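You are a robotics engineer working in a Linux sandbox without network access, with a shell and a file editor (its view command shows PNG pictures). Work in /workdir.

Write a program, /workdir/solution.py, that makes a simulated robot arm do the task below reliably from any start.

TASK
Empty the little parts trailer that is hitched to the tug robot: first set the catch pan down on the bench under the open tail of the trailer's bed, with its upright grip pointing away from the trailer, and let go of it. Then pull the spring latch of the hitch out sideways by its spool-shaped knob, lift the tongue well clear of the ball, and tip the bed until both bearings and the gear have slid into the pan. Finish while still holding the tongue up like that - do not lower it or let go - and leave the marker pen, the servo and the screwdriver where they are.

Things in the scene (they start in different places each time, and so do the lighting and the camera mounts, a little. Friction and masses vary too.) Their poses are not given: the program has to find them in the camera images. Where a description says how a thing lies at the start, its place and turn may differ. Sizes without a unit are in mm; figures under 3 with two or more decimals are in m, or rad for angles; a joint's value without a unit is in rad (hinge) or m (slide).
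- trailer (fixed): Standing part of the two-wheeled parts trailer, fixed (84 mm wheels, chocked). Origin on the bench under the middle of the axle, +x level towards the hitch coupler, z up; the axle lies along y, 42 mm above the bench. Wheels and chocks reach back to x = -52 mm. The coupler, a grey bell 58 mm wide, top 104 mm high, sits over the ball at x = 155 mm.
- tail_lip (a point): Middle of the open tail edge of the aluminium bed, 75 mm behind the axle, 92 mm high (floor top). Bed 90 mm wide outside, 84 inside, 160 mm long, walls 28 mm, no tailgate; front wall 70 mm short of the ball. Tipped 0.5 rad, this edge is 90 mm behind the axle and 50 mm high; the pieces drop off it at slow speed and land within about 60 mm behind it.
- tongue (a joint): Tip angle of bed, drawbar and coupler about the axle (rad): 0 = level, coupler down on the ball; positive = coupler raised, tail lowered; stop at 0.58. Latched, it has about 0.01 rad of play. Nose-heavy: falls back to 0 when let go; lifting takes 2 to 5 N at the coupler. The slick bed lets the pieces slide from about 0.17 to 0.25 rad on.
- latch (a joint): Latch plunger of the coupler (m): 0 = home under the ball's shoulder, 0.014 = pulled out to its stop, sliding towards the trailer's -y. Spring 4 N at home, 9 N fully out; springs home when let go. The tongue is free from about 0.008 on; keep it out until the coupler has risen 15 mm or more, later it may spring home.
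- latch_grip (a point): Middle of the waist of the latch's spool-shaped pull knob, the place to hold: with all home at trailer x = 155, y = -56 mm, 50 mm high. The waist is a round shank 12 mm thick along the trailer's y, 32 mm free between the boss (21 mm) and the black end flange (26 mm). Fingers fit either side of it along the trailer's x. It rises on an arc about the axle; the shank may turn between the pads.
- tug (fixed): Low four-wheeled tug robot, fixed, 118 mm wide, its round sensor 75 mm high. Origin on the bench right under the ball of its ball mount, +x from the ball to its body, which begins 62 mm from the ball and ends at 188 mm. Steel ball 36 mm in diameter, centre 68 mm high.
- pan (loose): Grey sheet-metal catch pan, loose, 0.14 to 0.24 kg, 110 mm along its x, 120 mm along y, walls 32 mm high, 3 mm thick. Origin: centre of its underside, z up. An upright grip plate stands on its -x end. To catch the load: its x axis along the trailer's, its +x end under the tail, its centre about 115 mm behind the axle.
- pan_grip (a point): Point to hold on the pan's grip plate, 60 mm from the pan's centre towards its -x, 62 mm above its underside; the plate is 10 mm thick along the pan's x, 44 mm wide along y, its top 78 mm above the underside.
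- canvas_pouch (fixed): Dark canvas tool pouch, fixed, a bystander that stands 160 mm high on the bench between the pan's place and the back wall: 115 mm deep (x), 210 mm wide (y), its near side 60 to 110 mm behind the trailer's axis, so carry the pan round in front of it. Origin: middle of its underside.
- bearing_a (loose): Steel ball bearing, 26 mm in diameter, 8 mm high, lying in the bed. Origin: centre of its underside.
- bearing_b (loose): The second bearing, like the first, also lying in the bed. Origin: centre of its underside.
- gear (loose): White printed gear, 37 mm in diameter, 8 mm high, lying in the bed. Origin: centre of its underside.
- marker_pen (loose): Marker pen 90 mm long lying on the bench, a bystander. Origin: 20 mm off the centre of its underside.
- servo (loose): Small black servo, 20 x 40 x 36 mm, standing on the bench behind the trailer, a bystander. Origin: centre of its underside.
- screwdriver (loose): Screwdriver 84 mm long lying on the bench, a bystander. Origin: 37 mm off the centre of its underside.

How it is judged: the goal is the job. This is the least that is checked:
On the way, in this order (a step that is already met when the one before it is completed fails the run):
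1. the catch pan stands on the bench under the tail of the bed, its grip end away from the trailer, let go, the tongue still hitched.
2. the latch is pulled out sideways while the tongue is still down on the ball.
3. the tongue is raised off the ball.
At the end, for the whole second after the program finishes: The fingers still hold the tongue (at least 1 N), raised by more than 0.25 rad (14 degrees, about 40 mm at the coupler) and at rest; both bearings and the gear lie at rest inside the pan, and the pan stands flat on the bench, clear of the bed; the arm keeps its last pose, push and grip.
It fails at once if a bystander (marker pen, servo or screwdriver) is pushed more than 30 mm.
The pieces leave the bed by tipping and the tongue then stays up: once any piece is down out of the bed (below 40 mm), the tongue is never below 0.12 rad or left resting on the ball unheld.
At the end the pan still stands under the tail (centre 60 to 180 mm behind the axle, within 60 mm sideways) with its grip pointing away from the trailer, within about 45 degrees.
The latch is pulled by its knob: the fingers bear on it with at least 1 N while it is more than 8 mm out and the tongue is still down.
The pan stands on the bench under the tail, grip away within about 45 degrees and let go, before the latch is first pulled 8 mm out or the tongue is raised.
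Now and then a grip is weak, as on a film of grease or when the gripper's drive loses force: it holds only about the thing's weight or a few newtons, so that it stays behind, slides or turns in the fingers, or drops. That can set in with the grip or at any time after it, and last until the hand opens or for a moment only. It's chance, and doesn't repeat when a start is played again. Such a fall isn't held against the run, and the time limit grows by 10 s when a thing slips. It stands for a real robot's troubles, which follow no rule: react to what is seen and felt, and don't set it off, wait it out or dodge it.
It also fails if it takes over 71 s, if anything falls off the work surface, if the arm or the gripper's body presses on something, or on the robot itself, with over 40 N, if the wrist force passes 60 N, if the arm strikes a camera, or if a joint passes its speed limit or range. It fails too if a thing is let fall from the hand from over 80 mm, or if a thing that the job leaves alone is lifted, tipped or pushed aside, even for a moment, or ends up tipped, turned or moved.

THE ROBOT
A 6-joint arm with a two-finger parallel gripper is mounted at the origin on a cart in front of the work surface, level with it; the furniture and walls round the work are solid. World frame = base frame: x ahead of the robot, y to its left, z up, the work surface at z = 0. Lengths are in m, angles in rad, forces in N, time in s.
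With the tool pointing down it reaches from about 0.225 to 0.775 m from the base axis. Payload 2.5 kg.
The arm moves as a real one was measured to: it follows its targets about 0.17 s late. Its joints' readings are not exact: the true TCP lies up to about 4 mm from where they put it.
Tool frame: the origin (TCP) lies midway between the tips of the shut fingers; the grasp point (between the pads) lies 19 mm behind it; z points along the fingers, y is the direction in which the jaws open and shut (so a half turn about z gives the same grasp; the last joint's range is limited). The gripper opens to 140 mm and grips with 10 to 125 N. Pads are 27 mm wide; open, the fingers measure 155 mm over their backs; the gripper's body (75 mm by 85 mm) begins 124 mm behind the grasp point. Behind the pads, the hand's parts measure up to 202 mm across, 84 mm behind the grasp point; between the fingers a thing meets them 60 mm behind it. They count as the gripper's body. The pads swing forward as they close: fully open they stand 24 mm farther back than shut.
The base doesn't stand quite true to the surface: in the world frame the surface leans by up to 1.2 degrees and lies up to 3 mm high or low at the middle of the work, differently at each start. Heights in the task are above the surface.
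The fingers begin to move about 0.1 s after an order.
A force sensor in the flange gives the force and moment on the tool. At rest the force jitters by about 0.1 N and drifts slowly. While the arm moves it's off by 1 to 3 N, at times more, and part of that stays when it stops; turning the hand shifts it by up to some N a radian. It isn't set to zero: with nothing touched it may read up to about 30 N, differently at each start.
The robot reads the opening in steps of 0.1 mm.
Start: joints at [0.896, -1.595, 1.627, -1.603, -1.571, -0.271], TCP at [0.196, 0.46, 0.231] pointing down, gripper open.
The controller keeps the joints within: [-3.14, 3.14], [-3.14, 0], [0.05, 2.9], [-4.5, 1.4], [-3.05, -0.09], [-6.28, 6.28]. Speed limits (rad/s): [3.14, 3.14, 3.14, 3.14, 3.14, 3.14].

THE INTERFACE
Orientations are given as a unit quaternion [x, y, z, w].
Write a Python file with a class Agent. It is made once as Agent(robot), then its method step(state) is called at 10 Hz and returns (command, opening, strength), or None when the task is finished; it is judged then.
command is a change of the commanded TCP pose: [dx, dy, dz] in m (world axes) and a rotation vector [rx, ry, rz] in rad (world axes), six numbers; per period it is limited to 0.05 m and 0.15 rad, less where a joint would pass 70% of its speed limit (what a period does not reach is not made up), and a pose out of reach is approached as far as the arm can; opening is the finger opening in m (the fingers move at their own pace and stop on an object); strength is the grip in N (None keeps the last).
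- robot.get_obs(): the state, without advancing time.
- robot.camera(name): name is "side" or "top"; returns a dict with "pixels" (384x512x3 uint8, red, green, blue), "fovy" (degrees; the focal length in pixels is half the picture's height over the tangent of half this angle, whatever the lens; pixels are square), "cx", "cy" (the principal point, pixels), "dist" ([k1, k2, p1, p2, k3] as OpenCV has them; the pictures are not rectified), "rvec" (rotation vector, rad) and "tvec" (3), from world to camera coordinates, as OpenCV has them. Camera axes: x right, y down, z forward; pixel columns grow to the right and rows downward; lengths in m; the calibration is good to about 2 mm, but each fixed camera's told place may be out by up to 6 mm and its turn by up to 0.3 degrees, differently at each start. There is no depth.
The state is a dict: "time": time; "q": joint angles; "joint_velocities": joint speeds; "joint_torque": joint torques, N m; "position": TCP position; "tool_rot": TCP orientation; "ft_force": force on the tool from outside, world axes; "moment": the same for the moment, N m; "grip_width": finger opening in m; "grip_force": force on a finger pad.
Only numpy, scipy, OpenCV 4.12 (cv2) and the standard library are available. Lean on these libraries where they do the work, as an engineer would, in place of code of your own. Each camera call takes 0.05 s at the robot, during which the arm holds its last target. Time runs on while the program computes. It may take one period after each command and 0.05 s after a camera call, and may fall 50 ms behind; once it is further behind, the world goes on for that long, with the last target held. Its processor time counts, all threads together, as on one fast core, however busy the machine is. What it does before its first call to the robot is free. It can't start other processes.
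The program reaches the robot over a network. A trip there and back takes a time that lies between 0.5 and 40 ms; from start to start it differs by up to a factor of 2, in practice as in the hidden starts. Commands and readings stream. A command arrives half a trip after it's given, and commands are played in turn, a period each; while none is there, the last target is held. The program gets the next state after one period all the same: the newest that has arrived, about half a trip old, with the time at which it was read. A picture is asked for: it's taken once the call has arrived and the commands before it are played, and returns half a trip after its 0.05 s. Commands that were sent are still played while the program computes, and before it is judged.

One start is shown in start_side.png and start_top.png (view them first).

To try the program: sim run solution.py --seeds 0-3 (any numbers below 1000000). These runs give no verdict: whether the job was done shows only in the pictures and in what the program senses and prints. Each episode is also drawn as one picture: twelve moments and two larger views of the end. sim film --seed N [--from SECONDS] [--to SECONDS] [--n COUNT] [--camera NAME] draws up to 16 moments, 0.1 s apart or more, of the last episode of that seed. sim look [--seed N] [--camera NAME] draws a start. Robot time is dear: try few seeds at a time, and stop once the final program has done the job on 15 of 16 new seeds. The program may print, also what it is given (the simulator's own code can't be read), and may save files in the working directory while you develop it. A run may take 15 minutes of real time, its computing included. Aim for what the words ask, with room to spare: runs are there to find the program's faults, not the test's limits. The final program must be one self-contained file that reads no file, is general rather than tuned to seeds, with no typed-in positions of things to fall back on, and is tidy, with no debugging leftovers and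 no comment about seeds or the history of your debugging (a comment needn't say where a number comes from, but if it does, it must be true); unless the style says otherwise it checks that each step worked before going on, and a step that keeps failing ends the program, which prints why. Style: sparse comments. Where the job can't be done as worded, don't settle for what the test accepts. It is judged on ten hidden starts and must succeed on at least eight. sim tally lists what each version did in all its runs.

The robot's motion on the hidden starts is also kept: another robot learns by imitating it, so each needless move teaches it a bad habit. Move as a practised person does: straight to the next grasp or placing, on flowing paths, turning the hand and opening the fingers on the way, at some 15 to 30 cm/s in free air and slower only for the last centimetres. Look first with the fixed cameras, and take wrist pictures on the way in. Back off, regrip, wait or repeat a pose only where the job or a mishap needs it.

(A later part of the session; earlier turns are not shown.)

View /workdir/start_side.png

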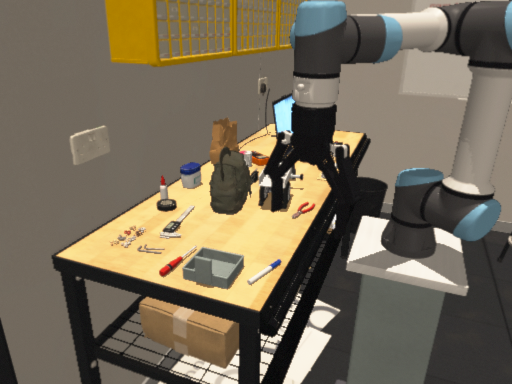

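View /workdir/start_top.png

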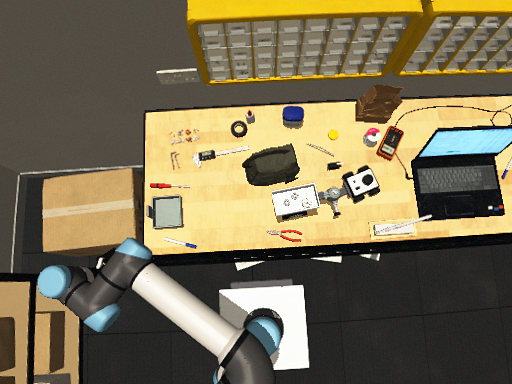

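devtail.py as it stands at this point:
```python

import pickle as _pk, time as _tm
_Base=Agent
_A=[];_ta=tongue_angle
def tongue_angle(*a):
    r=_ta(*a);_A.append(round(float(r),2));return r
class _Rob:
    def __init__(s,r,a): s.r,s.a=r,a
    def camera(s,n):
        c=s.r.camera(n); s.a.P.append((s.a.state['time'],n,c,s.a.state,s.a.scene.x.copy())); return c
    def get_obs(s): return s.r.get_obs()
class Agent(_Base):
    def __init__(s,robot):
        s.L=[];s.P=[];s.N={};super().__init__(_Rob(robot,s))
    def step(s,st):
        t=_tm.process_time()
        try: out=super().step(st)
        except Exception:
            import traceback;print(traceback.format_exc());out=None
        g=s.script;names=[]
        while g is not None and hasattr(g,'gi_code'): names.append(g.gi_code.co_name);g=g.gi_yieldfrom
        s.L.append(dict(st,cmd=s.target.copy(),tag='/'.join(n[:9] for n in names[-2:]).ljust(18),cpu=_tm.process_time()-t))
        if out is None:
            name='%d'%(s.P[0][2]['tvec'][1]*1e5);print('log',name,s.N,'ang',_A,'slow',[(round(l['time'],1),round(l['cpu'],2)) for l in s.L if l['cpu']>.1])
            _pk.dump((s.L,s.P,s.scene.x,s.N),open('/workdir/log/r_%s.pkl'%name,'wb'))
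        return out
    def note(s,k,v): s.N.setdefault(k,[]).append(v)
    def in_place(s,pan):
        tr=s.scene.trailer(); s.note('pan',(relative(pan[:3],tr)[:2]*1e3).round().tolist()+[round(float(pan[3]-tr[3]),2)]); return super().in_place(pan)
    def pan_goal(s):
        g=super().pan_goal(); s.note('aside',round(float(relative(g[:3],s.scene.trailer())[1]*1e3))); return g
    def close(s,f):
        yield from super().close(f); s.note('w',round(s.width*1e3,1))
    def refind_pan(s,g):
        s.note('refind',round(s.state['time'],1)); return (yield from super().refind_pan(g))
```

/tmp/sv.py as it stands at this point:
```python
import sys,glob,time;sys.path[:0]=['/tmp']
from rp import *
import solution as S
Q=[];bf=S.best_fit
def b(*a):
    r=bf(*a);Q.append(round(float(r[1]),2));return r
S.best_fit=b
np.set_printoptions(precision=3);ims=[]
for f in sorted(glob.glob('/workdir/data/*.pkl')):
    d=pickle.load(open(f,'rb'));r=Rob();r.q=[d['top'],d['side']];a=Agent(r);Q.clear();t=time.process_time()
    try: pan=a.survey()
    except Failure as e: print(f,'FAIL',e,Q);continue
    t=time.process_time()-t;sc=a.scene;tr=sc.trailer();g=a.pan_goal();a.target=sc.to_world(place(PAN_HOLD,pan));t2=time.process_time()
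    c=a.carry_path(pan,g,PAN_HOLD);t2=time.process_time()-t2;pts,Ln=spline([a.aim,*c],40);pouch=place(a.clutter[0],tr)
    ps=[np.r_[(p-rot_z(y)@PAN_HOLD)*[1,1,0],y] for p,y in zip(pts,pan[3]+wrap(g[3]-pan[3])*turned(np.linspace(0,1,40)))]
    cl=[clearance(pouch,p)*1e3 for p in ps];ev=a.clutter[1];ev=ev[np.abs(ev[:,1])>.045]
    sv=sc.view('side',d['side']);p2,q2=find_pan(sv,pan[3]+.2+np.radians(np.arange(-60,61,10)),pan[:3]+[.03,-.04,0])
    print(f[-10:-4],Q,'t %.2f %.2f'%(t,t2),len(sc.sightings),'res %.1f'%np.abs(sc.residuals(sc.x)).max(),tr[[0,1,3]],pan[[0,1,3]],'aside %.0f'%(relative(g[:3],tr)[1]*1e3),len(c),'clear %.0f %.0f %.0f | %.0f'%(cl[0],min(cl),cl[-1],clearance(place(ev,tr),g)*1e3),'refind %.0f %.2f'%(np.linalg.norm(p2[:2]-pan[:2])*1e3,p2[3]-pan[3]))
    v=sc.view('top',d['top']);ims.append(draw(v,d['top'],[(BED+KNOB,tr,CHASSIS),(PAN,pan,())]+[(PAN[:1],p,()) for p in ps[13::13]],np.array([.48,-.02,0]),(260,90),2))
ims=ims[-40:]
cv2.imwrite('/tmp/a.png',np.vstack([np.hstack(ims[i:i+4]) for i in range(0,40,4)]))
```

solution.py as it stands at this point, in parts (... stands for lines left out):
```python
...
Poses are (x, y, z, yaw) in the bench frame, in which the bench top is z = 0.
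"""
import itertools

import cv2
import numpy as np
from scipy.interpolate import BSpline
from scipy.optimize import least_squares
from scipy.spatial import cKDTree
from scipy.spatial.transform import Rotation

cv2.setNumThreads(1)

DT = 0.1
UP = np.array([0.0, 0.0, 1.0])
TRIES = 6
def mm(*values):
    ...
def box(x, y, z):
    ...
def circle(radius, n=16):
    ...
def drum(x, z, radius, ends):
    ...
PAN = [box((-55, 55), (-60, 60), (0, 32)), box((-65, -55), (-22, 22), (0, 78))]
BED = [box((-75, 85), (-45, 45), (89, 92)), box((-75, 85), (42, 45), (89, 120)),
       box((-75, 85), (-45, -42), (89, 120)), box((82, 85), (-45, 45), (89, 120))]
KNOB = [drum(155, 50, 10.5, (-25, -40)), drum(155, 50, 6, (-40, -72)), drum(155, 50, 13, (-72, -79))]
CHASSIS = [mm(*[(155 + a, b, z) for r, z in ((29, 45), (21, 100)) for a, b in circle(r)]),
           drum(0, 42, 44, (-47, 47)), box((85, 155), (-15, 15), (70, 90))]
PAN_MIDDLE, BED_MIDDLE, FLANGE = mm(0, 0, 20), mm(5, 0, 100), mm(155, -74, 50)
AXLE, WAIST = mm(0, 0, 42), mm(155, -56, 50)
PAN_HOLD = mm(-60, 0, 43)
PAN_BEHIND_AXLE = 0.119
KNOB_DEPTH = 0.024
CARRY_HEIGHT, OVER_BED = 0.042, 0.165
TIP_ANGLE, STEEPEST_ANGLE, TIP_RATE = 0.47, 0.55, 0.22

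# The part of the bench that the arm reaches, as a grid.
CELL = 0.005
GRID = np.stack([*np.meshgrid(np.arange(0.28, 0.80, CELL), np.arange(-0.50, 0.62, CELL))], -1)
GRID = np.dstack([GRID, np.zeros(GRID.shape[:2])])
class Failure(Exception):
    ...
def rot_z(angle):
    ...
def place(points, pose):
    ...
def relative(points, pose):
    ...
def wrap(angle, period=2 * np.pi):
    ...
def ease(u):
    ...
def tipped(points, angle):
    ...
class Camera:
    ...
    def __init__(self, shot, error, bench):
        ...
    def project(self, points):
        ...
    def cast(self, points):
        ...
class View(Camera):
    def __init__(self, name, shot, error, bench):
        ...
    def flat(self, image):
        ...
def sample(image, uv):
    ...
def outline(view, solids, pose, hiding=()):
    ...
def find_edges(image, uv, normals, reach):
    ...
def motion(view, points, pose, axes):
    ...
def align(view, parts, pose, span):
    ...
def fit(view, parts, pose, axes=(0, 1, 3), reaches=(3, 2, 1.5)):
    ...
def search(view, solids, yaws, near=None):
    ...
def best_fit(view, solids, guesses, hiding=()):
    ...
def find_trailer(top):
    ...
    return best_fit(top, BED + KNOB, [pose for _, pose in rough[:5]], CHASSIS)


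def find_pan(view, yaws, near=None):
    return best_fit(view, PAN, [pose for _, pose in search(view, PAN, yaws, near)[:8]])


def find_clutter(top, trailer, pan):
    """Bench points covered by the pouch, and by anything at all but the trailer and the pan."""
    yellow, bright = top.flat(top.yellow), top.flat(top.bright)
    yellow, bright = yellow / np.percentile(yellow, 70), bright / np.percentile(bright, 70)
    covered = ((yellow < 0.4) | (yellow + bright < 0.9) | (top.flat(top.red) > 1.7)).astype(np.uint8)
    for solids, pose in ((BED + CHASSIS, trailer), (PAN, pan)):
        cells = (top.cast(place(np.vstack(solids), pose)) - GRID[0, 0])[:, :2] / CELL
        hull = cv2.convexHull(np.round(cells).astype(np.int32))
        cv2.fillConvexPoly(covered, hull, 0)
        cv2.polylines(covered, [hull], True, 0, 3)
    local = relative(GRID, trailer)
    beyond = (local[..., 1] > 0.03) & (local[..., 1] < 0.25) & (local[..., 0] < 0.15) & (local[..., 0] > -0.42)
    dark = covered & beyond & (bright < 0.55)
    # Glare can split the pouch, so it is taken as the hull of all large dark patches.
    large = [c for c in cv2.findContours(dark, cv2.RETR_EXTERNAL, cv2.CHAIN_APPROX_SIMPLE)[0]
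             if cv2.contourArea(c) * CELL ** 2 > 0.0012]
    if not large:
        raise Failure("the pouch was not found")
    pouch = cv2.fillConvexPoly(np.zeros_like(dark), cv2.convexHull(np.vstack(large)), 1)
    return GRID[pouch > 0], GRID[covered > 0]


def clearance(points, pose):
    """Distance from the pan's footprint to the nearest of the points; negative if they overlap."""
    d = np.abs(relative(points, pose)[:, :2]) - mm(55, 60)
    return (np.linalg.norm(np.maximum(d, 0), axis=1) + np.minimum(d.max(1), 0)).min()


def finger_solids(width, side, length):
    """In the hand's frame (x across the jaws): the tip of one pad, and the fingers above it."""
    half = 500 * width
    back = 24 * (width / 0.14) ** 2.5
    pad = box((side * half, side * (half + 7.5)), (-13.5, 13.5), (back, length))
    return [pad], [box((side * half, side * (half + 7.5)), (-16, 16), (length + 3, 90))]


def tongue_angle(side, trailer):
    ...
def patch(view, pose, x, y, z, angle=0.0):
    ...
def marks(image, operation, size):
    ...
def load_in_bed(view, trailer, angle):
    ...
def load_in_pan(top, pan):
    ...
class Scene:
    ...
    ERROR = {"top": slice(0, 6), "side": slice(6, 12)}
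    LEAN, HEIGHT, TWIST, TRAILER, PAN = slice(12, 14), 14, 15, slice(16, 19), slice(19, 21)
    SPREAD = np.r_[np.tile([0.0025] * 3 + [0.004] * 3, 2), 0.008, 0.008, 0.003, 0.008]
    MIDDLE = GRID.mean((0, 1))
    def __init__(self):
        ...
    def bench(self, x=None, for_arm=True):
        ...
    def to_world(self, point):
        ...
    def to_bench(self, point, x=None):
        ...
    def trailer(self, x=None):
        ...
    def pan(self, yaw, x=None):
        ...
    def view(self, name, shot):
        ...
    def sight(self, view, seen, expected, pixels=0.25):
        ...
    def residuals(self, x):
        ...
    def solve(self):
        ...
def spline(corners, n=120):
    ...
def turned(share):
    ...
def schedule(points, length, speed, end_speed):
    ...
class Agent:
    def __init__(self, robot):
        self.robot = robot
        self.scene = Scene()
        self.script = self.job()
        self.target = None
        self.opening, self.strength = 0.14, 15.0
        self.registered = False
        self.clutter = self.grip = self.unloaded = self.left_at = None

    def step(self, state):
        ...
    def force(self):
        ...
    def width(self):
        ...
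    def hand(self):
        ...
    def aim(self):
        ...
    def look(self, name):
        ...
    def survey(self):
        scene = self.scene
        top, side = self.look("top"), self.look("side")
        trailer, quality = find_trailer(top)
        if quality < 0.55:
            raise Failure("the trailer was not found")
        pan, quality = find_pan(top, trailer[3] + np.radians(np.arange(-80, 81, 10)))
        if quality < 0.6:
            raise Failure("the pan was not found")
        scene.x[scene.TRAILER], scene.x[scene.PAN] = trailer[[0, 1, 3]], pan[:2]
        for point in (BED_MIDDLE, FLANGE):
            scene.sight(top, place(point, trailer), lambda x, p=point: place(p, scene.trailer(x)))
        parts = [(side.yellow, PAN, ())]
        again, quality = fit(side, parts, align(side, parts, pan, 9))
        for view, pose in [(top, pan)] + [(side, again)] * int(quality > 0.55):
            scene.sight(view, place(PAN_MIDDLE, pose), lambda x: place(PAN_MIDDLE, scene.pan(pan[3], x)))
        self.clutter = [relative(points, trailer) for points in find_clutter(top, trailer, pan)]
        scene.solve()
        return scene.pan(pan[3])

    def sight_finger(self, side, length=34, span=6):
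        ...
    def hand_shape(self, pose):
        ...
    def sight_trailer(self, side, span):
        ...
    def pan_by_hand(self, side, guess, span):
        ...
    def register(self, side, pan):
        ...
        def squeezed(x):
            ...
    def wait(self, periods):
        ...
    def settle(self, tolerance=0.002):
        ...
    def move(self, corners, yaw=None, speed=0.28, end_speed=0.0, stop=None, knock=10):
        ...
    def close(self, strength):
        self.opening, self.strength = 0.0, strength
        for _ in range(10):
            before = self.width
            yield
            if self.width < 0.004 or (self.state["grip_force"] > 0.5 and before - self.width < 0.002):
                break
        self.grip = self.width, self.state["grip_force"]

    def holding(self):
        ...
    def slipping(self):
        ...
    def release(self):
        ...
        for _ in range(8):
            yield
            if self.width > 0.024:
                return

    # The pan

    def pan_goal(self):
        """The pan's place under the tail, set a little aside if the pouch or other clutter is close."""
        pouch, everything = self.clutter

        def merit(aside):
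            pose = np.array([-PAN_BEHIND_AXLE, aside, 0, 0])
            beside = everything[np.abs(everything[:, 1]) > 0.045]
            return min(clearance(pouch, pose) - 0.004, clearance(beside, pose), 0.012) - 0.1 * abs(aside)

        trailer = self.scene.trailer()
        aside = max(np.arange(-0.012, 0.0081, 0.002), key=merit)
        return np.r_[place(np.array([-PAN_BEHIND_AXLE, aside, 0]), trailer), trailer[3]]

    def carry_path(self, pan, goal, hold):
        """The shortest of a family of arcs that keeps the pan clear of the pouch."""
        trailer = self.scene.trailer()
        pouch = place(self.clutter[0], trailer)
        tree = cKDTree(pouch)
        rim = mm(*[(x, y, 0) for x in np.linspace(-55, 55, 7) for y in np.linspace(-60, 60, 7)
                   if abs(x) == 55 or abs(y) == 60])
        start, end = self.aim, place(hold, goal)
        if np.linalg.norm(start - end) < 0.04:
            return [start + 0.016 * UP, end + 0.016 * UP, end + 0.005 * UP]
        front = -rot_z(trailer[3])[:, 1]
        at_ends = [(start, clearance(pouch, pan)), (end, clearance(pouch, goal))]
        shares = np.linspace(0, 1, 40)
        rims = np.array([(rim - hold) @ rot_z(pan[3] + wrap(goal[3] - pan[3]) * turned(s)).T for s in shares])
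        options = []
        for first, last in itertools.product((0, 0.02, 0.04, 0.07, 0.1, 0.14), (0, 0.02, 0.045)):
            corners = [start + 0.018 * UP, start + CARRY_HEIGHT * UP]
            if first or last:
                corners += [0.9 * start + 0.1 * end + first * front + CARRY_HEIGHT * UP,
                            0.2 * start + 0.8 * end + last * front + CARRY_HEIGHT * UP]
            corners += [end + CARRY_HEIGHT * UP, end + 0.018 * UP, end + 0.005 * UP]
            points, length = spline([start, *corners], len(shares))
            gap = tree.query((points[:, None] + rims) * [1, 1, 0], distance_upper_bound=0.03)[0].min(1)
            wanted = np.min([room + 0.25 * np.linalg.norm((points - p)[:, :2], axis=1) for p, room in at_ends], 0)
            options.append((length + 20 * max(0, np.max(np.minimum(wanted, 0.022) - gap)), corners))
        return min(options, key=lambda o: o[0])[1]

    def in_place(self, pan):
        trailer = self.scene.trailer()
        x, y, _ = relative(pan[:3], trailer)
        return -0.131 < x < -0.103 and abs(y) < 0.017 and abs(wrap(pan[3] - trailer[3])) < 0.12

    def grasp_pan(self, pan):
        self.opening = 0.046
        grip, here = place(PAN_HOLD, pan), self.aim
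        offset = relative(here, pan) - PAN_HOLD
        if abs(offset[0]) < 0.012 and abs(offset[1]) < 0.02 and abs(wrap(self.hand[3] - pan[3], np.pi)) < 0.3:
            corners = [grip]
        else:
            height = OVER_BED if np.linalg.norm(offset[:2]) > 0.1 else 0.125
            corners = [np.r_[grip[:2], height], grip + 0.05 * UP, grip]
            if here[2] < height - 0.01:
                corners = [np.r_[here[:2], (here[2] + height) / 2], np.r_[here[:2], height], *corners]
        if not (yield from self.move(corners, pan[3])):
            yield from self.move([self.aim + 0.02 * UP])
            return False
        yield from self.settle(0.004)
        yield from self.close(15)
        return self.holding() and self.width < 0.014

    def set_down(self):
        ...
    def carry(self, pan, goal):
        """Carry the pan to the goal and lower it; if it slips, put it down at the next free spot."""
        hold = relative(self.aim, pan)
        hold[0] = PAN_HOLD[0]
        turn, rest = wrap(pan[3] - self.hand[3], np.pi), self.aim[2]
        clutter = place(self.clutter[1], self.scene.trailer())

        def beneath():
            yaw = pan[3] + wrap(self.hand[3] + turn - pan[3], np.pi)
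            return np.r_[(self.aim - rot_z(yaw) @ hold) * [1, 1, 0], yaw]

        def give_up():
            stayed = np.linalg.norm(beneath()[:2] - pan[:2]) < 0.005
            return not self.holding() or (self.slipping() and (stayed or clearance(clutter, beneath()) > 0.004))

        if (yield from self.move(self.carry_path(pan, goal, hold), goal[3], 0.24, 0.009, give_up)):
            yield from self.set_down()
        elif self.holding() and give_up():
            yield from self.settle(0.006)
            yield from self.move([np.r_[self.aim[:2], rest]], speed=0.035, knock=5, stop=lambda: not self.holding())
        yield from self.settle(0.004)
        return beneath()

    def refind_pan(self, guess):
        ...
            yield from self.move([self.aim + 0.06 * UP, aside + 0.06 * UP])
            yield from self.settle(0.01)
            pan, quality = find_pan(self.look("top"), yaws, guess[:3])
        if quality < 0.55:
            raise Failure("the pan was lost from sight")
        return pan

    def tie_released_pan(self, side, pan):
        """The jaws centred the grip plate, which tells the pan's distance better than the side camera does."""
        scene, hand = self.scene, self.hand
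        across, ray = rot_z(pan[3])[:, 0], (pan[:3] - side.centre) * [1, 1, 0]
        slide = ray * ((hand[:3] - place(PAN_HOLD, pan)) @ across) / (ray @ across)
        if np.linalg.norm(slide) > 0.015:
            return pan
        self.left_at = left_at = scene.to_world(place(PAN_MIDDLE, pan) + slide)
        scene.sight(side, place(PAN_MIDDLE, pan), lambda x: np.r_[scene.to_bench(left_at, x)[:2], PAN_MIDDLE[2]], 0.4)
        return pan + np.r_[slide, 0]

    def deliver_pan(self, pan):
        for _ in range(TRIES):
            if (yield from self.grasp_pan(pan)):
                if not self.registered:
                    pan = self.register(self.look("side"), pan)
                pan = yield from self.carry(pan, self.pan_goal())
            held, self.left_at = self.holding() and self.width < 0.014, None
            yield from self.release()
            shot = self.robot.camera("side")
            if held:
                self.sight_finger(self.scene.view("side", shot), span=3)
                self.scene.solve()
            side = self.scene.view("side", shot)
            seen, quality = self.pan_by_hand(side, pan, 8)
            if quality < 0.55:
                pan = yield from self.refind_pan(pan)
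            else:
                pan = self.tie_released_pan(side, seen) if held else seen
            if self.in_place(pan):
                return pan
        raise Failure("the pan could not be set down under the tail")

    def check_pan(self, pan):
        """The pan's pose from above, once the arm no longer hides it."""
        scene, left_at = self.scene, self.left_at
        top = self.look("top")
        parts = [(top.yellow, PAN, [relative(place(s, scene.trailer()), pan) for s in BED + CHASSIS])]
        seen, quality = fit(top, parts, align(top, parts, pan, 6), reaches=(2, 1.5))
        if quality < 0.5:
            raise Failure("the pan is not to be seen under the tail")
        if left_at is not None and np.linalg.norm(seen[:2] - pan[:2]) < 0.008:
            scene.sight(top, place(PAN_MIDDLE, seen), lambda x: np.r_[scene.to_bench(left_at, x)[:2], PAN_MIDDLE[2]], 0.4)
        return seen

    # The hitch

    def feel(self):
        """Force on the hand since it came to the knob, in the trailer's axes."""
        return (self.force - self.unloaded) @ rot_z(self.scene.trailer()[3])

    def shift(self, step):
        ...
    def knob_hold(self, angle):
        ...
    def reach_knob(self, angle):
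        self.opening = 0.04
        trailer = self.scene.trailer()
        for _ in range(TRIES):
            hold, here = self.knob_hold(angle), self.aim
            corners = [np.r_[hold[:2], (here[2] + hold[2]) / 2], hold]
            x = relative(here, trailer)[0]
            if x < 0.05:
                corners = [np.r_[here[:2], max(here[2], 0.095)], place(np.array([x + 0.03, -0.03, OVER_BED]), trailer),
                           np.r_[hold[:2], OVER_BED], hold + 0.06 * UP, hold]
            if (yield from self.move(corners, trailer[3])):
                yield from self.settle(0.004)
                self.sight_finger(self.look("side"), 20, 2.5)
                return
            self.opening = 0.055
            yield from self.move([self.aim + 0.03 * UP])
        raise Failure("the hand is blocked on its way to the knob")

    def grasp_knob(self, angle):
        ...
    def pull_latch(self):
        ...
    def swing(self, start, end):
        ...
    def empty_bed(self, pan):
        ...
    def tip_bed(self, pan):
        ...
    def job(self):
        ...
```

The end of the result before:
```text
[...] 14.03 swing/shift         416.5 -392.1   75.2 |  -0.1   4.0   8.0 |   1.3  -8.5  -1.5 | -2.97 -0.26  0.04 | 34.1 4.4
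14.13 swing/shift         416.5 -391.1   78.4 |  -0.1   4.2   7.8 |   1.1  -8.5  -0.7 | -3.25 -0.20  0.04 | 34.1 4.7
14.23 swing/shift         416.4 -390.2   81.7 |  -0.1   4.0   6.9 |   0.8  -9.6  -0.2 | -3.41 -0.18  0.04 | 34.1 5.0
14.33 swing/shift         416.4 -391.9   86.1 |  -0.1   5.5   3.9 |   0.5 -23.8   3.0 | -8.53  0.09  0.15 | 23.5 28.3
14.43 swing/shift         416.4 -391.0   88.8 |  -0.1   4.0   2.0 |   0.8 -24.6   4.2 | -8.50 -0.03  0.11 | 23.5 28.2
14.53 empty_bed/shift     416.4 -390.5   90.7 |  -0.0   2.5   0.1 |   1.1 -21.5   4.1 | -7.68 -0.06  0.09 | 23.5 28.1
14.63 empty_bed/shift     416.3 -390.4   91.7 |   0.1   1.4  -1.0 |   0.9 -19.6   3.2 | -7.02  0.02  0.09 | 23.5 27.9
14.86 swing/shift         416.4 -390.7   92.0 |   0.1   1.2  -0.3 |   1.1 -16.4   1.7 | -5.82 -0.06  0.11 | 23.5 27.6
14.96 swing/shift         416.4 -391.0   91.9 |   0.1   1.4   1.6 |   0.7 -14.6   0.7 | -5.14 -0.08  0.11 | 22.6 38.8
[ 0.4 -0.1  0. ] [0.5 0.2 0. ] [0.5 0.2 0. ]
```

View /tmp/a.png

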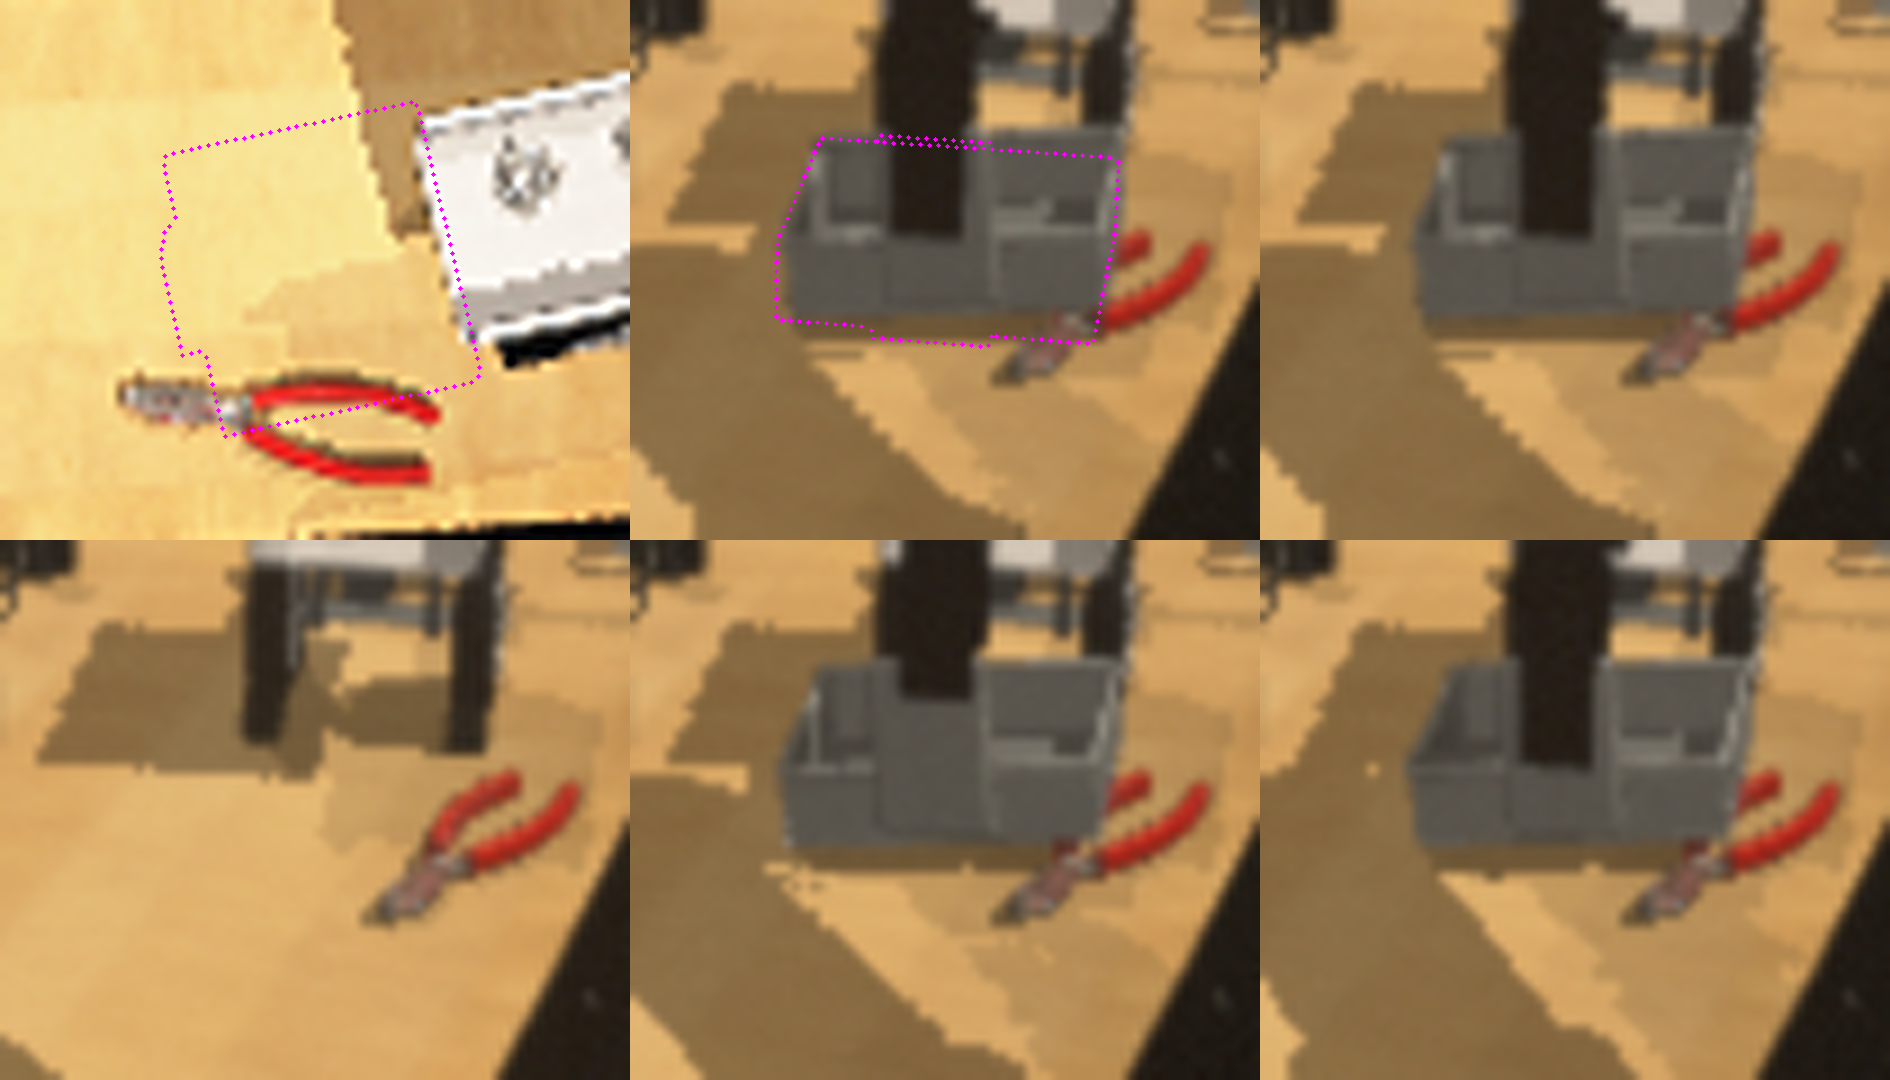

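```bash
cd /workdir; python3 - <<'E'
s=open('solution.py').read()
def rep(a,b,n=1):
    global s
    assert s.count(a)==n,(a,s.count(a))
    s=s.replace(a,b)
def between(a,b,new):
    global s
    i=s.index(a);j=s.index(b,i) if b else len(s);s=s[:i]+new+s[j:]
rep('import least_squares','import least_squares, minimize')
between('def find_clutter','def clearance','''def find_clutter(top, trailer, pan):
    """Bench points, in the trailer's frame, that are covered by the pouch and by low things."""
    yellow, bright, grey = top.flat(top.yellow), top.flat(top.bright), top.flat(top.grey)
    yellow, bright = yellow / np.percentile(yellow, 70), bright / np.percentile(bright, 70)
    free = np.ones(grey.shape, np.uint8)
    for solids, pose in ((BED + CHASSIS, trailer), (PAN, pan)):
        cells = (top.cast(place(np.vstack(solids), pose)) - GRID[0, 0])[:, :2] / CELL
        hull = cv2.convexHull(np.round(cells).astype(np.int32))
        cv2.fillConvexPoly(free, hull, 0)
        cv2.polylines(free, [hull], True, 0, 3)
    local = relative(GRID, trailer)
    beyond = (local[..., 1] > 0.03) & (local[..., 1] < 0.25) & (local[..., 0] < 0.15) & (local[..., 0] > -0.42)
    dark = free & beyond & (bright < 0.55) & ((yellow < 0.4) | (yellow + bright < 0.9))
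    # Glare can split the pouch, so it is taken as the hull of all large dark patches.
    large = [c for c in cv2.findContours(dark, cv2.RETR_EXTERNAL, cv2.CHAIN_APPROX_SIMPLE)[0]
             if cv2.contourArea(c) * CELL ** 2 > 0.0025]
    if not large:
        raise Failure("the pouch was not found")
    pouch = cv2.fillConvexPoly(np.zeros_like(dark), cv2.convexHull(np.vstack(large)), 1)
    low = free & (1 - pouch) & (((grey > np.percentile(grey, 30) + 0.12) & (yellow < 0.7)) | (top.flat(top.red) > 1.6))
    return local[pouch > 0], local[low > 0]


''')
between('def clearance','def finger_solids','''def outside(points, pose, half_size):
    """Signed distance of the points from a rectangle on the bench."""
    d = np.abs(relative(points, pose)[:, :2]) - half_size
    return np.linalg.norm(np.maximum(d, 0), axis=1) + np.minimum(d.max(1), 0)


def clearance(points, pan):
    return outside(points, pan, mm(55, 60)).min(initial=1.0)


def catch_margin(pan):
    """How far inside the pan's walls the pieces come down; the pose is in the trailer's frame."""
    return -outside(DROP_ZONE, pan, mm(52, 57)).max()


def choose_place(pouch, low, extra):
    """The pan's pose in the trailer's frame: square under the tail, unless something lies there."""
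    pouch, low = (p[outside(p, PAN_PLACE, mm(55, 60)) < 0.06] for p in (pouch, low))

    def pose(x):
        return PAN_PLACE + [0.01 * x[0], 0.01 * x[1], 0, 0.2 * x[2]]

    def cost(x):
        pan = pose(x)
        gap = clearance(low, pan) - extra
        short = [(0.030 - catch_margin(pan)) / 0.010, (0.010 - clearance(CHOCKS, pan)) / 0.002,
                 (0.012 + extra - clearance(pouch, pan)) / 0.004, (0.014 - gap) / 0.006, (0.008 - gap) / 0.001]
        return np.sum(np.maximum(short, 0) ** 2) + np.dot([0.3, 0.05, 1.5], x ** 2)

    simplex = np.vstack([np.zeros(3), np.eye(3)])
    return pose(minimize(cost, simplex[0], method="Nelder-Mead",
                         options={"initial_simplex": simplex, "xatol": 0.03, "fatol": 0.01}).x)


''')
rep('PAN_BEHIND_AXLE = 0.119\n','''PAN_PLACE = np.r_[mm(-119, 0, 0), 0]
DROP_ZONE = box((-102, -122), (-27, 27), (0,))
CHOCKS = box((-52, -42, -32), (-47, -30, 0, 30, 47), (0,))
''')
rep('''        self.clutter = self.grip = self.unloaded = self.left_at = None
''','''        self.pouch = self.low_things = self.pan_place = None
        self.grip = self.unloaded = self.left_at = None
''')
rep('''        self.clutter = [relative(points, trailer) for points in find_clutter(top, trailer, pan)]
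''','''        self.pouch, self.low_things = find_clutter(top, trailer, pan)
        self.pan_place = choose_place(self.pouch, self.low_things, 0.0)
''')
between('    def pan_goal','    def carry_path','''    def pan_goal(self):
        trailer = self.scene.trailer()
        return np.r_[place(self.pan_place[:3], trailer), trailer[3] + self.pan_place[3]]

''')
rep('place(self.clutter[0], trailer)','place(self.pouch, trailer)')
rep('place(self.clutter[1], self.scene.trailer())','place(self.low_things, self.scene.trailer())')
between('    def in_place','    def grasp_pan','''    def in_place(self, pan):
        trailer = self.scene.trailer()
        pan = np.r_[relative(pan[:3], trailer), wrap(pan[3] - trailer[3])]
        error = pan - self.pan_place
        return (catch_margin(pan) > min(catch_margin(self.pan_place) - 0.007, 0.018)
                and np.linalg.norm(error[:2]) < 0.018 and abs(error[3]) < 0.15)

''')
rep('yield from self.move([self.aim + 0.02 * UP])','yield from self.move([self.aim + 0.02 * UP], knock=np.inf)')
rep('yield from self.move([self.aim + 0.03 * UP])','yield from self.move([self.aim + 0.03 * UP], knock=np.inf)')
rep('''        for _ in range(10):
            before = self.width
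''','''        yield
        for _ in range(10):
            before = self.width
''')
between('    def tie_released_pan','    def check_pan','''    def tie_released_pan(self, side, pan):
        """The jaws centred the grip plate, which tells the pan's distance better than the side camera does.

        Also returns whether the pan stands on the bench: one that is propped up seems farther away.
        """
        scene, hand = self.scene, self.hand
        across, ray = rot_z(pan[3])[:, 0], (pan[:3] - side.centre) * [1, 1, 0]
        slide = ray * ((hand[:3] - place(PAN_HOLD, pan)) @ across) / (ray @ across)
        if np.linalg.norm(slide) < 0.012:
            self.left_at = scene.to_world(place(PAN_MIDDLE, pan) + slide)
            self.sight_left_pan(side, pan)
        elif slide @ ray > 0:
            return pan, True
        return pan + np.r_[slide, 0], self.left_at is not None

    def sight_left_pan(self, view, seen):
        scene, left_at = self.scene, self.left_at
        scene.sight(view, place(PAN_MIDDLE, seen), lambda x: np.r_[scene.to_bench(left_at, x)[:2], PAN_MIDDLE[2]], 0.4)

    def deliver_pan(self, pan):
        extra = 0.0
        for _ in range(TRIES):
            if (yield from self.grasp_pan(pan)):
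                if not self.registered:
                    pan = self.register(self.look("side"), pan)
                pan = yield from self.carry(pan, self.pan_goal())
            held, flat, self.left_at = self.holding() and self.width < 0.014, True, None
            yield from self.release()
            shot = self.robot.camera("side")
            if held:
                self.sight_finger(self.scene.view("side", shot), span=3)
                self.scene.solve()
            side = self.scene.view("side", shot)
            seen, quality = self.pan_by_hand(side, pan, 8)
            if quality < 0.55:
                pan = yield from self.refind_pan(pan)
            else:
                pan, flat = self.tie_released_pan(side, seen) if held else (seen, True)
            if self.in_place(pan):
                if flat:
                    return pan
                extra += 0.005
                self.pan_place = choose_place(self.pouch, self.low_things, extra)
        raise Failure("the pan could not be set down flat under the tail")

''')
rep('''        scene, left_at = self.scene, self.left_at
        top = self.look("top")''','''        top = self.look("top")''')
rep('relative(place(s, scene.trailer()), pan)','relative(place(s, self.scene.trailer()), pan)')
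between('        if left_at is not None and np','        return seen','''        if self.left_at is not None and np.linalg.norm(seen[:2] - pan[:2]) < 0.008:
            self.sight_left_pan(top, seen)
''')
open('solution.py','w').write(s)
d=open('devtail.py').read()
d=d.replace("s.note('aside',round(float(relative(g[:3],s.scene.trailer())[1]*1e3)))","s.N['goal']=(s.pan_place*[1e3,1e3,0,100]).round()[[0,1,3]].tolist()")
d+='''    def tie_released_pan(s,side,pan):
        r=super().tie_released_pan(side,pan); s.note('slide',round(float(relative(r[0][:3],pan)[0]*1e3))); return r
'''
open('devtail.py','w').write(d)
t=open('/tmp/sv.py').read()
t=t.replace('a.clutter[0]','a.pouch').replace("ev=a.clutter[1];ev=ev[np.abs(ev[:,1])>.045]","ev=a.low_things")
i=t.index("    sv=sc.view");j=t.index("    v=sc.view('top'")
t=t[:i]+"    pp=a.pan_place;print(f[-10:-4],'t %.2f'%t,(pp*[1e3,1e3,0,100]).round()[[0,1,3]],'catch %.0f chock %.0f'%(catch_margin(pp)*1e3,clearance(CHOCKS,pp)*1e3),'pouch %.0f %.0f %.0f | low %.0f'%(cl[0],min(cl),cl[-1],clearance(ev,pp)*1e3),len(a.pouch))\n    if np.abs((pp-PAN_PLACE)*[1,1,0,.1]).max()<.006: continue\n"+"""    v=sc.view('top',d['top']);ims.append(draw(v,d['top'],[(BED,tr,()),([box((-55,55),(-60,60),(0,1))],g,())],g[:3],(90,70),5))
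ims=(ims+[0*ims[0]]*16)[:16]
cv2.imwrite('/tmp/a.png',np.vstack([np.hstack(ims[i:i+4]) for i in range(0,16,4)]))
"""
open('/tmp/sv.py','w').write(t)
E
python3 /tmp/sv.py
```

View /tmp/a.png

```text
ta/000 t 0.18 [-119.    0.    0.] catch 30 chock 12 pouch 89 23 30 | low 25 1222
ta/001 t 0.16 [-118.    2.   -2.] catch 28 chock 10 pouch 74 34 41 | low 13 1213
ta/002 t 0.21 [-119.    0.    0.] catch 30 chock 12 pouch 183 33 44 | low 16 1235
ta/003 t 0.16 [-119.    0.    0.] catch 30 chock 12 pouch 219 28 29 | low 34 1239
ta/004 t 0.16 [-119.    0.    0.] catch 30 chock 12 pouch 54 13 13 | low 32 1256
ta/005 t 0.15 [-119.    0.    0.] catch 30 chock 12 pouch 151 12 12 | low 40 1247
ta/006 t 0.22 [-119.    0.    0.] catch 30 chock 12 pouch 186 35 35 | low 35 1232
ta/007 t 0.23 [-119.    0.    0.] catch 30 chock 12 pouch 160 39 45 | low 20 1201
ta/008 t 0.16 [-119.    0.    0.] catch 30 chock 12 pouch 202 21 21 | low 35 1239
ta/009 t 0.16 [-119.    0.    0.] catch 30 chock 12 pouch 246 22 23 | low 18 1227
ta/010 t 0.14 [-119.    0.    0.] catch 30 chock 12 pouch 113 26 37 | low 29 1275
ta/011 t 0.15 [-119.   -1.    1.] catch 29 chock 11 pouch 190 12 12 | low 48 1278
ta/012 t 0.16 [-120.  -18.   11.] catch 12 chock 10 pouch 255 9 9 | low 15 1256
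ta/013 t 0.24 [-119.    0.    0.] catch 30 chock 12 pouch 281 49 51 | low 19 1149
ta/014 t 0.16 [-119.    0.    0.] catch 30 chock 12 pouch 114 20 20 | low 44 1213
ta/015 t 0.16 [-119.    0.    0.] catch 30 chock 12 pouch 173 38 38 | low 57 1240
ta/016 t 0.16 [-119.    0.    0.] catch 30 chock 12 pouch 187 27 28 | low 48 1237
ta/017 t 0.17 [-119.    0.    0.] catch 30 chock 12 pouch 207 26 29 | low 30 1245
ta/018 t 0.16 [-119.    0.    0.] catch 30 chock 12 pouch 47 16 16 | low 24 1275
ta/019 t 0.24 [-119.    0.    0.] catch 30 chock 12 pouch 173 23 23 | low 36 1248
ta/020 t 0.24 [-119.    0.    0.] catch 30 chock 12 pouch 39 33 44 | low 20 1188
ta/021 t 0.23 [-124.  -19.   21.] catch 13 chock 10 pouch 221 9 9 | low 48 1234
ta/022 t 0.24 [-119.    1.   -0.] catch 29 chock 12 pouch 143 39 43 | low 14 1215
ta/023 t 0.16 [-123.  -10.   14.] catch 20 chock 10 pouch 284 10 10 | low 42 1234
483465 t 0.17 [-119.    0.    0.] catch 30 chock 12 pouch 202 28 28 | low 37 1234
485075 t 0.24 [-117.    4.   -1.] catch 26 chock 10 pouch 169 59 66 | low 12 982
485225 t 0.17 [-120.    3.   -5.] catch 27 chock 10 pouch 96 25 43 | low 13 1186
485874 t 0.17 [-119.    0.    0.] catch 30 chock 12 pouch 170 42 42 | low 28 1227
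486447 t 0.17 [-119.    0.    0.] catch 30 chock 12 pouch 119 27 27 | low 31 1255
486887 t 0.26 [-119.    0.    0.] catch 30 chock 12 pouch 136 42 42 | low 21 1218
487315 t 0.16 [-119.    0.    0.] catch 30 chock 12 pouch 144 40 40 | low 19 1222
488372 t 0.16 [-119.   -3.    1.] catch 27 chock 12 pouch 105 12 12 | low 25 1245
491298 t 0.17 [-152.   24.    9.] catch 2 chock 40 pouch 211 45 45 | low 8 996
492592 t 0.17 [-119.    0.    0.] catch 30 chock 12 pouch 226 45 45 | low 20 1188
493390 t 0.16 [-119.    0.   -0.] catch 30 chock 12 pouch 252 40 40 | low 14 1224
494513 t 0.16 [-119.    0.    0.] catch 30 chock 12 pouch 150 35 40 | low 24 1230
494962 t 0.23 [-119.    0.    0.] catch 30 chock 12 pouch 87 26 40 | low 26 1232
496644 t 0.28 [-124.   14.  -18.] catch 17 chock 10 pouch 136 30 51 | low 9 1047
496758 t 0.24 [-119.    0.    0.] catch 30 chock 12 pouch 90 27 41 | low 21 1207
498403 t 0.18 [-121.   27.  -15.] catch 3 chock 10 pouch 88 27 57 | low 8 854
499372 t 0.16 [-119.    0.    0.] catch 30 chock 12 pouch 159 27 32 | low 35 1228
499455 t 0.16 [-119.    0.    0.] catch 30 chock 12 pouch 179 26 27 | low 30 1258
500701 t 0.16 [-119.    0.    0.] catch 30 chock 12 pouch 102 27 33 | low 31 1237
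503695 t 0.16 [-119.   -3.    3.] catch 27 chock 10 pouch 89 11 11 | low 51 1235
503784 t 0.17 [-119.   -3.    1.] catch 27 chock 12 pouch 130 18 18 | low 13 1262
504183 t 0.16 [-119.    0.    0.] catch 30 chock 12 pouch 176 23 33 | low 26 1266
506674 t 0.17 [-119.    0.    0.] catch 30 chock 12 pouch 216 21 21 | low 39 1220
507813 t 0.17 [-120.   -7.    0.] catch 23 chock 13 pouch 133 11 11 | low 15 1220
508369 t 0.17 [-119.    6.   -4.] catch 24 chock 10 pouch 94 42 44 | low 12 1178
508677 t 0.16 [-119.    2.   -2.] catch 28 chock 11 pouch 49 31 45 | low 13 1186
509507 t 0.16 [-120.    7.   -8.] catch 23 chock 10 pouch 110 28 49 | low 11 1114
510334 t 0.17 [-120.    7.   -8.] catch 23 chock 10 pouch 147 53 53 | low 12 1071
510845 t 0.16 [-124.   15.  -17.] catch 16 chock 10 pouch 123 58 60 | low 9 910
512497 t 0.16 [-119.    2.   -4.] catch 28 chock 10 pouch 122 23 56 | low 13 1098
513017 t 0.16 [-119.    0.    0.] catch 30 chock 12 pouch 213 29 29 | low 23 1199
513376 t 0.17 [-119.    1.   -1.] catch 29 chock 11 pouch 229 26 56 | low 14 1106
515000 t 0.17 [-121.    8.   -9.] catch 22 chock 10 pouch 215 49 50 | low 11 1104
515169 t 0.16 [-119.    0.    0.] catch 30 chock 12 pouch 68 24 29 | low 32 1260
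515211 t 0.24 [-119.    1.   -1.] catch 29 chock 12 pouch 218 41 49 | low 14 1152
516430 t 0.24 [-119.    0.    0.] catch 30 chock 12 pouch 47 28 50 | low 20 1164
516828 t 0.16 [-119.    0.    0.] catch 30 chock 12 pouch 110 35 50 | low 17 1127
517612 t 0.16 [-120.    6.   -7.] catch 24 chock 10 pouch 46 22 49 | low 12 1131
525660 t 0.16 [-119.    0.    0.] catch 30 chock 12 pouch 66 18 18 | low 39 1231
531125 t 0.15 [-119.    0.    0.] catch 30 chock 12 pouch 128 29 29 | low 34 1249
```

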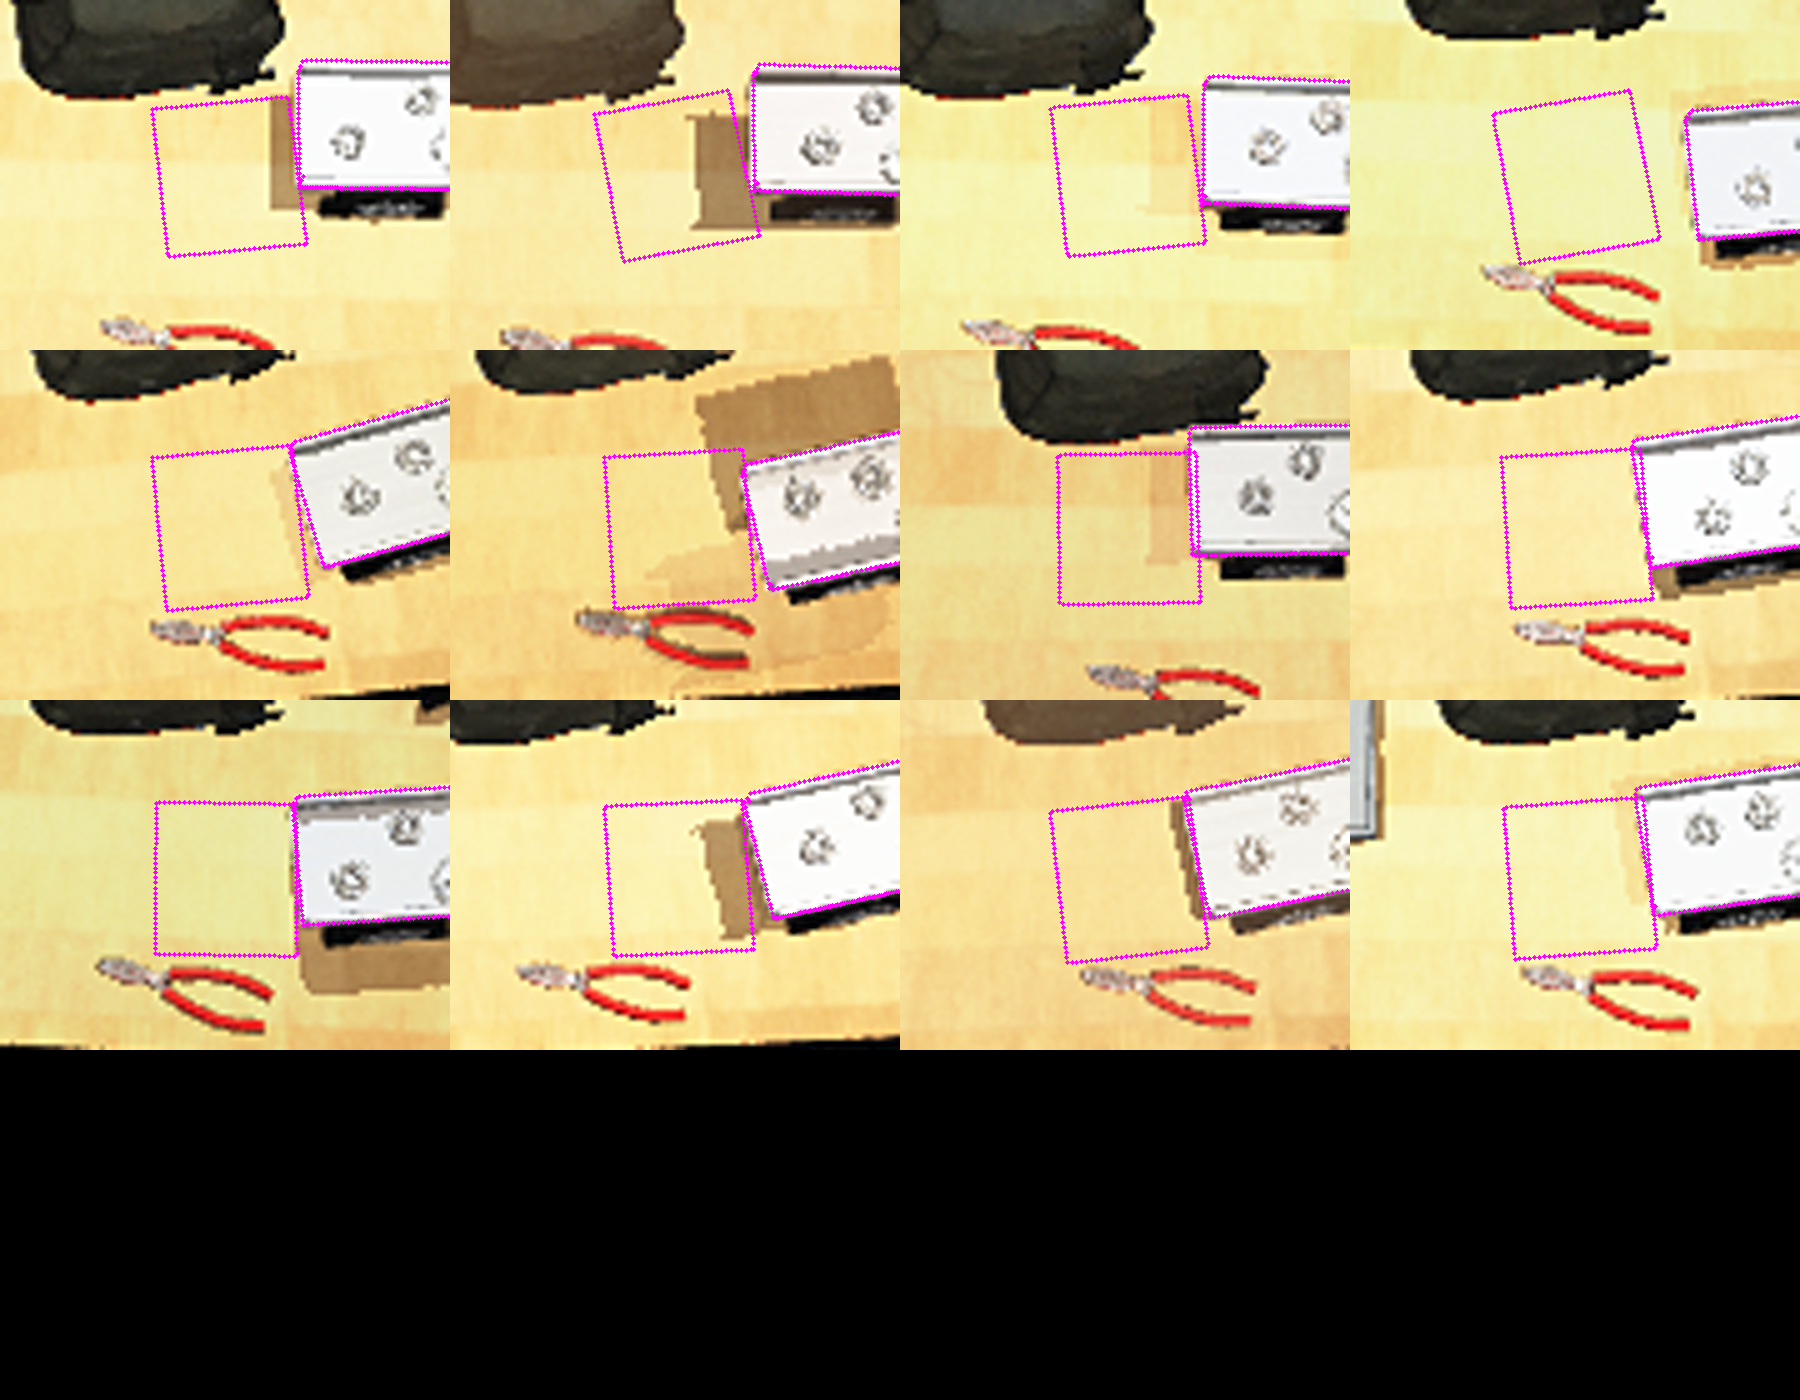

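```bash
cd /workdir; python3 - <<'E'
s=open('solution.py').read()
def rep(a,b,n=1):
    global s
    assert s.count(a)==n,(a,s.count(a))
    s=s.replace(a,b)
rep('''    simplex = np.vstack([np.zeros(3), np.eye(3)])
''','''    rough = min(map(np.array, itertools.product((0, -1), range(-2, 4), (-1, 0, 1))), key=cost)
    simplex = rough + np.vstack([np.zeros(3), 0.5 * np.eye(3)])
''')
rep('np.dot([0.3, 0.05, 1.5], x ** 2)','np.dot([1.0, 0.05, 1.5], x ** 2)')
rep('(0.008 - gap) / 0.001','(0.007 - gap) / 0.001')
rep('''    return local[pouch > 0], local[low > 0]''','''    return local[(pouch > 0) & (local[..., 1] > POUCH_NEAREST)], local[low > 0]''')
rep('DROP_ZONE =','POUCH_NEAREST = 0.055\nDROP_ZONE =')
open('solution.py','w').write(s)
E
python3 /tmp/sv.py | grep -v '\[-119.    0.    0.\]'
for s in 100 101 103 112 113 114 115 124 125 126 127; do sim look --seed $s --camera top >/dev/null; done; python3 - <<'E'
import cv2,glob,pickle,numpy as np
D={f:pickle.load(open(f,'rb'))['top']['pixels'][...,::-1] for f in glob.glob('/workdir/data/??????.pkl')}
for f in sorted(glob.glob('/workdir/pics/look_1??*')):
    im=cv2.resize(cv2.imread(f),(512,384),interpolation=cv2.INTER_AREA);print(f[-12:],min((round(np.abs(im.astype(float)-v).mean(),1),k[-10:]) for k,v in D.items()))
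E
```

```text
ta/001 t 0.17 [-119.    2.   -2.] catch 28 chock 11 pouch 74 34 41 | low 13 1213
ta/011 t 0.18 [-119.   -1.    1.] catch 29 chock 11 pouch 190 12 12 | low 48 1278
ta/012 t 0.17 [-119.  -14.   -0.] catch 16 chock 12 pouch 255 10 10 | low 15 1207
ta/021 t 0.24 [-119.  -13.    2.] catch 17 chock 11 pouch 221 10 10 | low 45 1105
ta/022 t 0.24 [-119.    1.   -0.] catch 29 chock 12 pouch 143 39 43 | low 14 1215
ta/023 t 0.16 [-120.  -11.    6.] catch 19 chock 10 pouch 284 10 10 | low 48 1211
485075 t 0.25 [-118.    4.   -2.] catch 26 chock 10 pouch 169 60 65 | low 12 982
485225 t 0.17 [-119.    4.   -5.] catch 26 chock 10 pouch 96 25 43 | low 13 1186
488372 t 0.16 [-119.   -3.    1.] catch 27 chock 12 pouch 105 12 12 | low 26 1245
491298 t 0.16 [-155.   12.   21.] catch -3 chock 37 pouch 211 49 51 | low -2 996
496644 t 0.25 [-117.   13.   -2.] catch 16 chock 10 pouch 136 26 51 | low 7 1047
498403 t 0.17 [-121.   26.  -15.] catch 4 chock 10 pouch 88 27 58 | low 7 854
503695 t 0.15 [-119.   -3.    3.] catch 27 chock 10 pouch 89 11 11 | low 51 1235
503784 t 0.16 [-119.   -3.    1.] catch 27 chock 12 pouch 130 18 18 | low 13 1262
507813 t 0.15 [-119.   -7.    0.] catch 23 chock 12 pouch 133 11 11 | low 15 1220
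508369 t 0.16 [-119.    6.   -4.] catch 24 chock 10 pouch 94 43 44 | low 12 1178
508677 t 0.16 [-119.    2.   -3.] catch 28 chock 11 pouch 49 31 45 | low 13 1186
509507 t 0.16 [-120.    7.   -8.] catch 23 chock 10 pouch 110 28 49 | low 11 1114
510334 t 0.16 [-120.    7.   -7.] catch 23 chock 10 pouch 147 53 53 | low 11 1071
510845 t 0.15 [-123.   15.  -17.] catch 16 chock 10 pouch 123 58 60 | low 9 910
512497 t 0.15 [-119.    2.   -4.] catch 28 chock 10 pouch 122 23 57 | low 13 1098
513376 t 0.16 [-119.    1.   -1.] catch 29 chock 12 pouch 229 26 56 | low 14 1106
515000 t 0.15 [-120.    8.   -8.] catch 22 chock 10 pouch 215 48 49 | low 11 1104
515211 t 0.22 [-119.    1.   -0.] catch 29 chock 12 pouch 218 40 49 | low 14 1152
517612 t 0.16 [-120.    6.   -7.] catch 24 chock 10 pouch 46 22 49 | low 12 1131
s/look_1.png (np.float64(57.9), '504183.pkl')
/look_10.png (np.float64(1.8), '483465.pkl')
/look_11.png (np.float64(1.8), '496644.pkl')
/look_12.png (np.float64(1.8), '493390.pkl')
```

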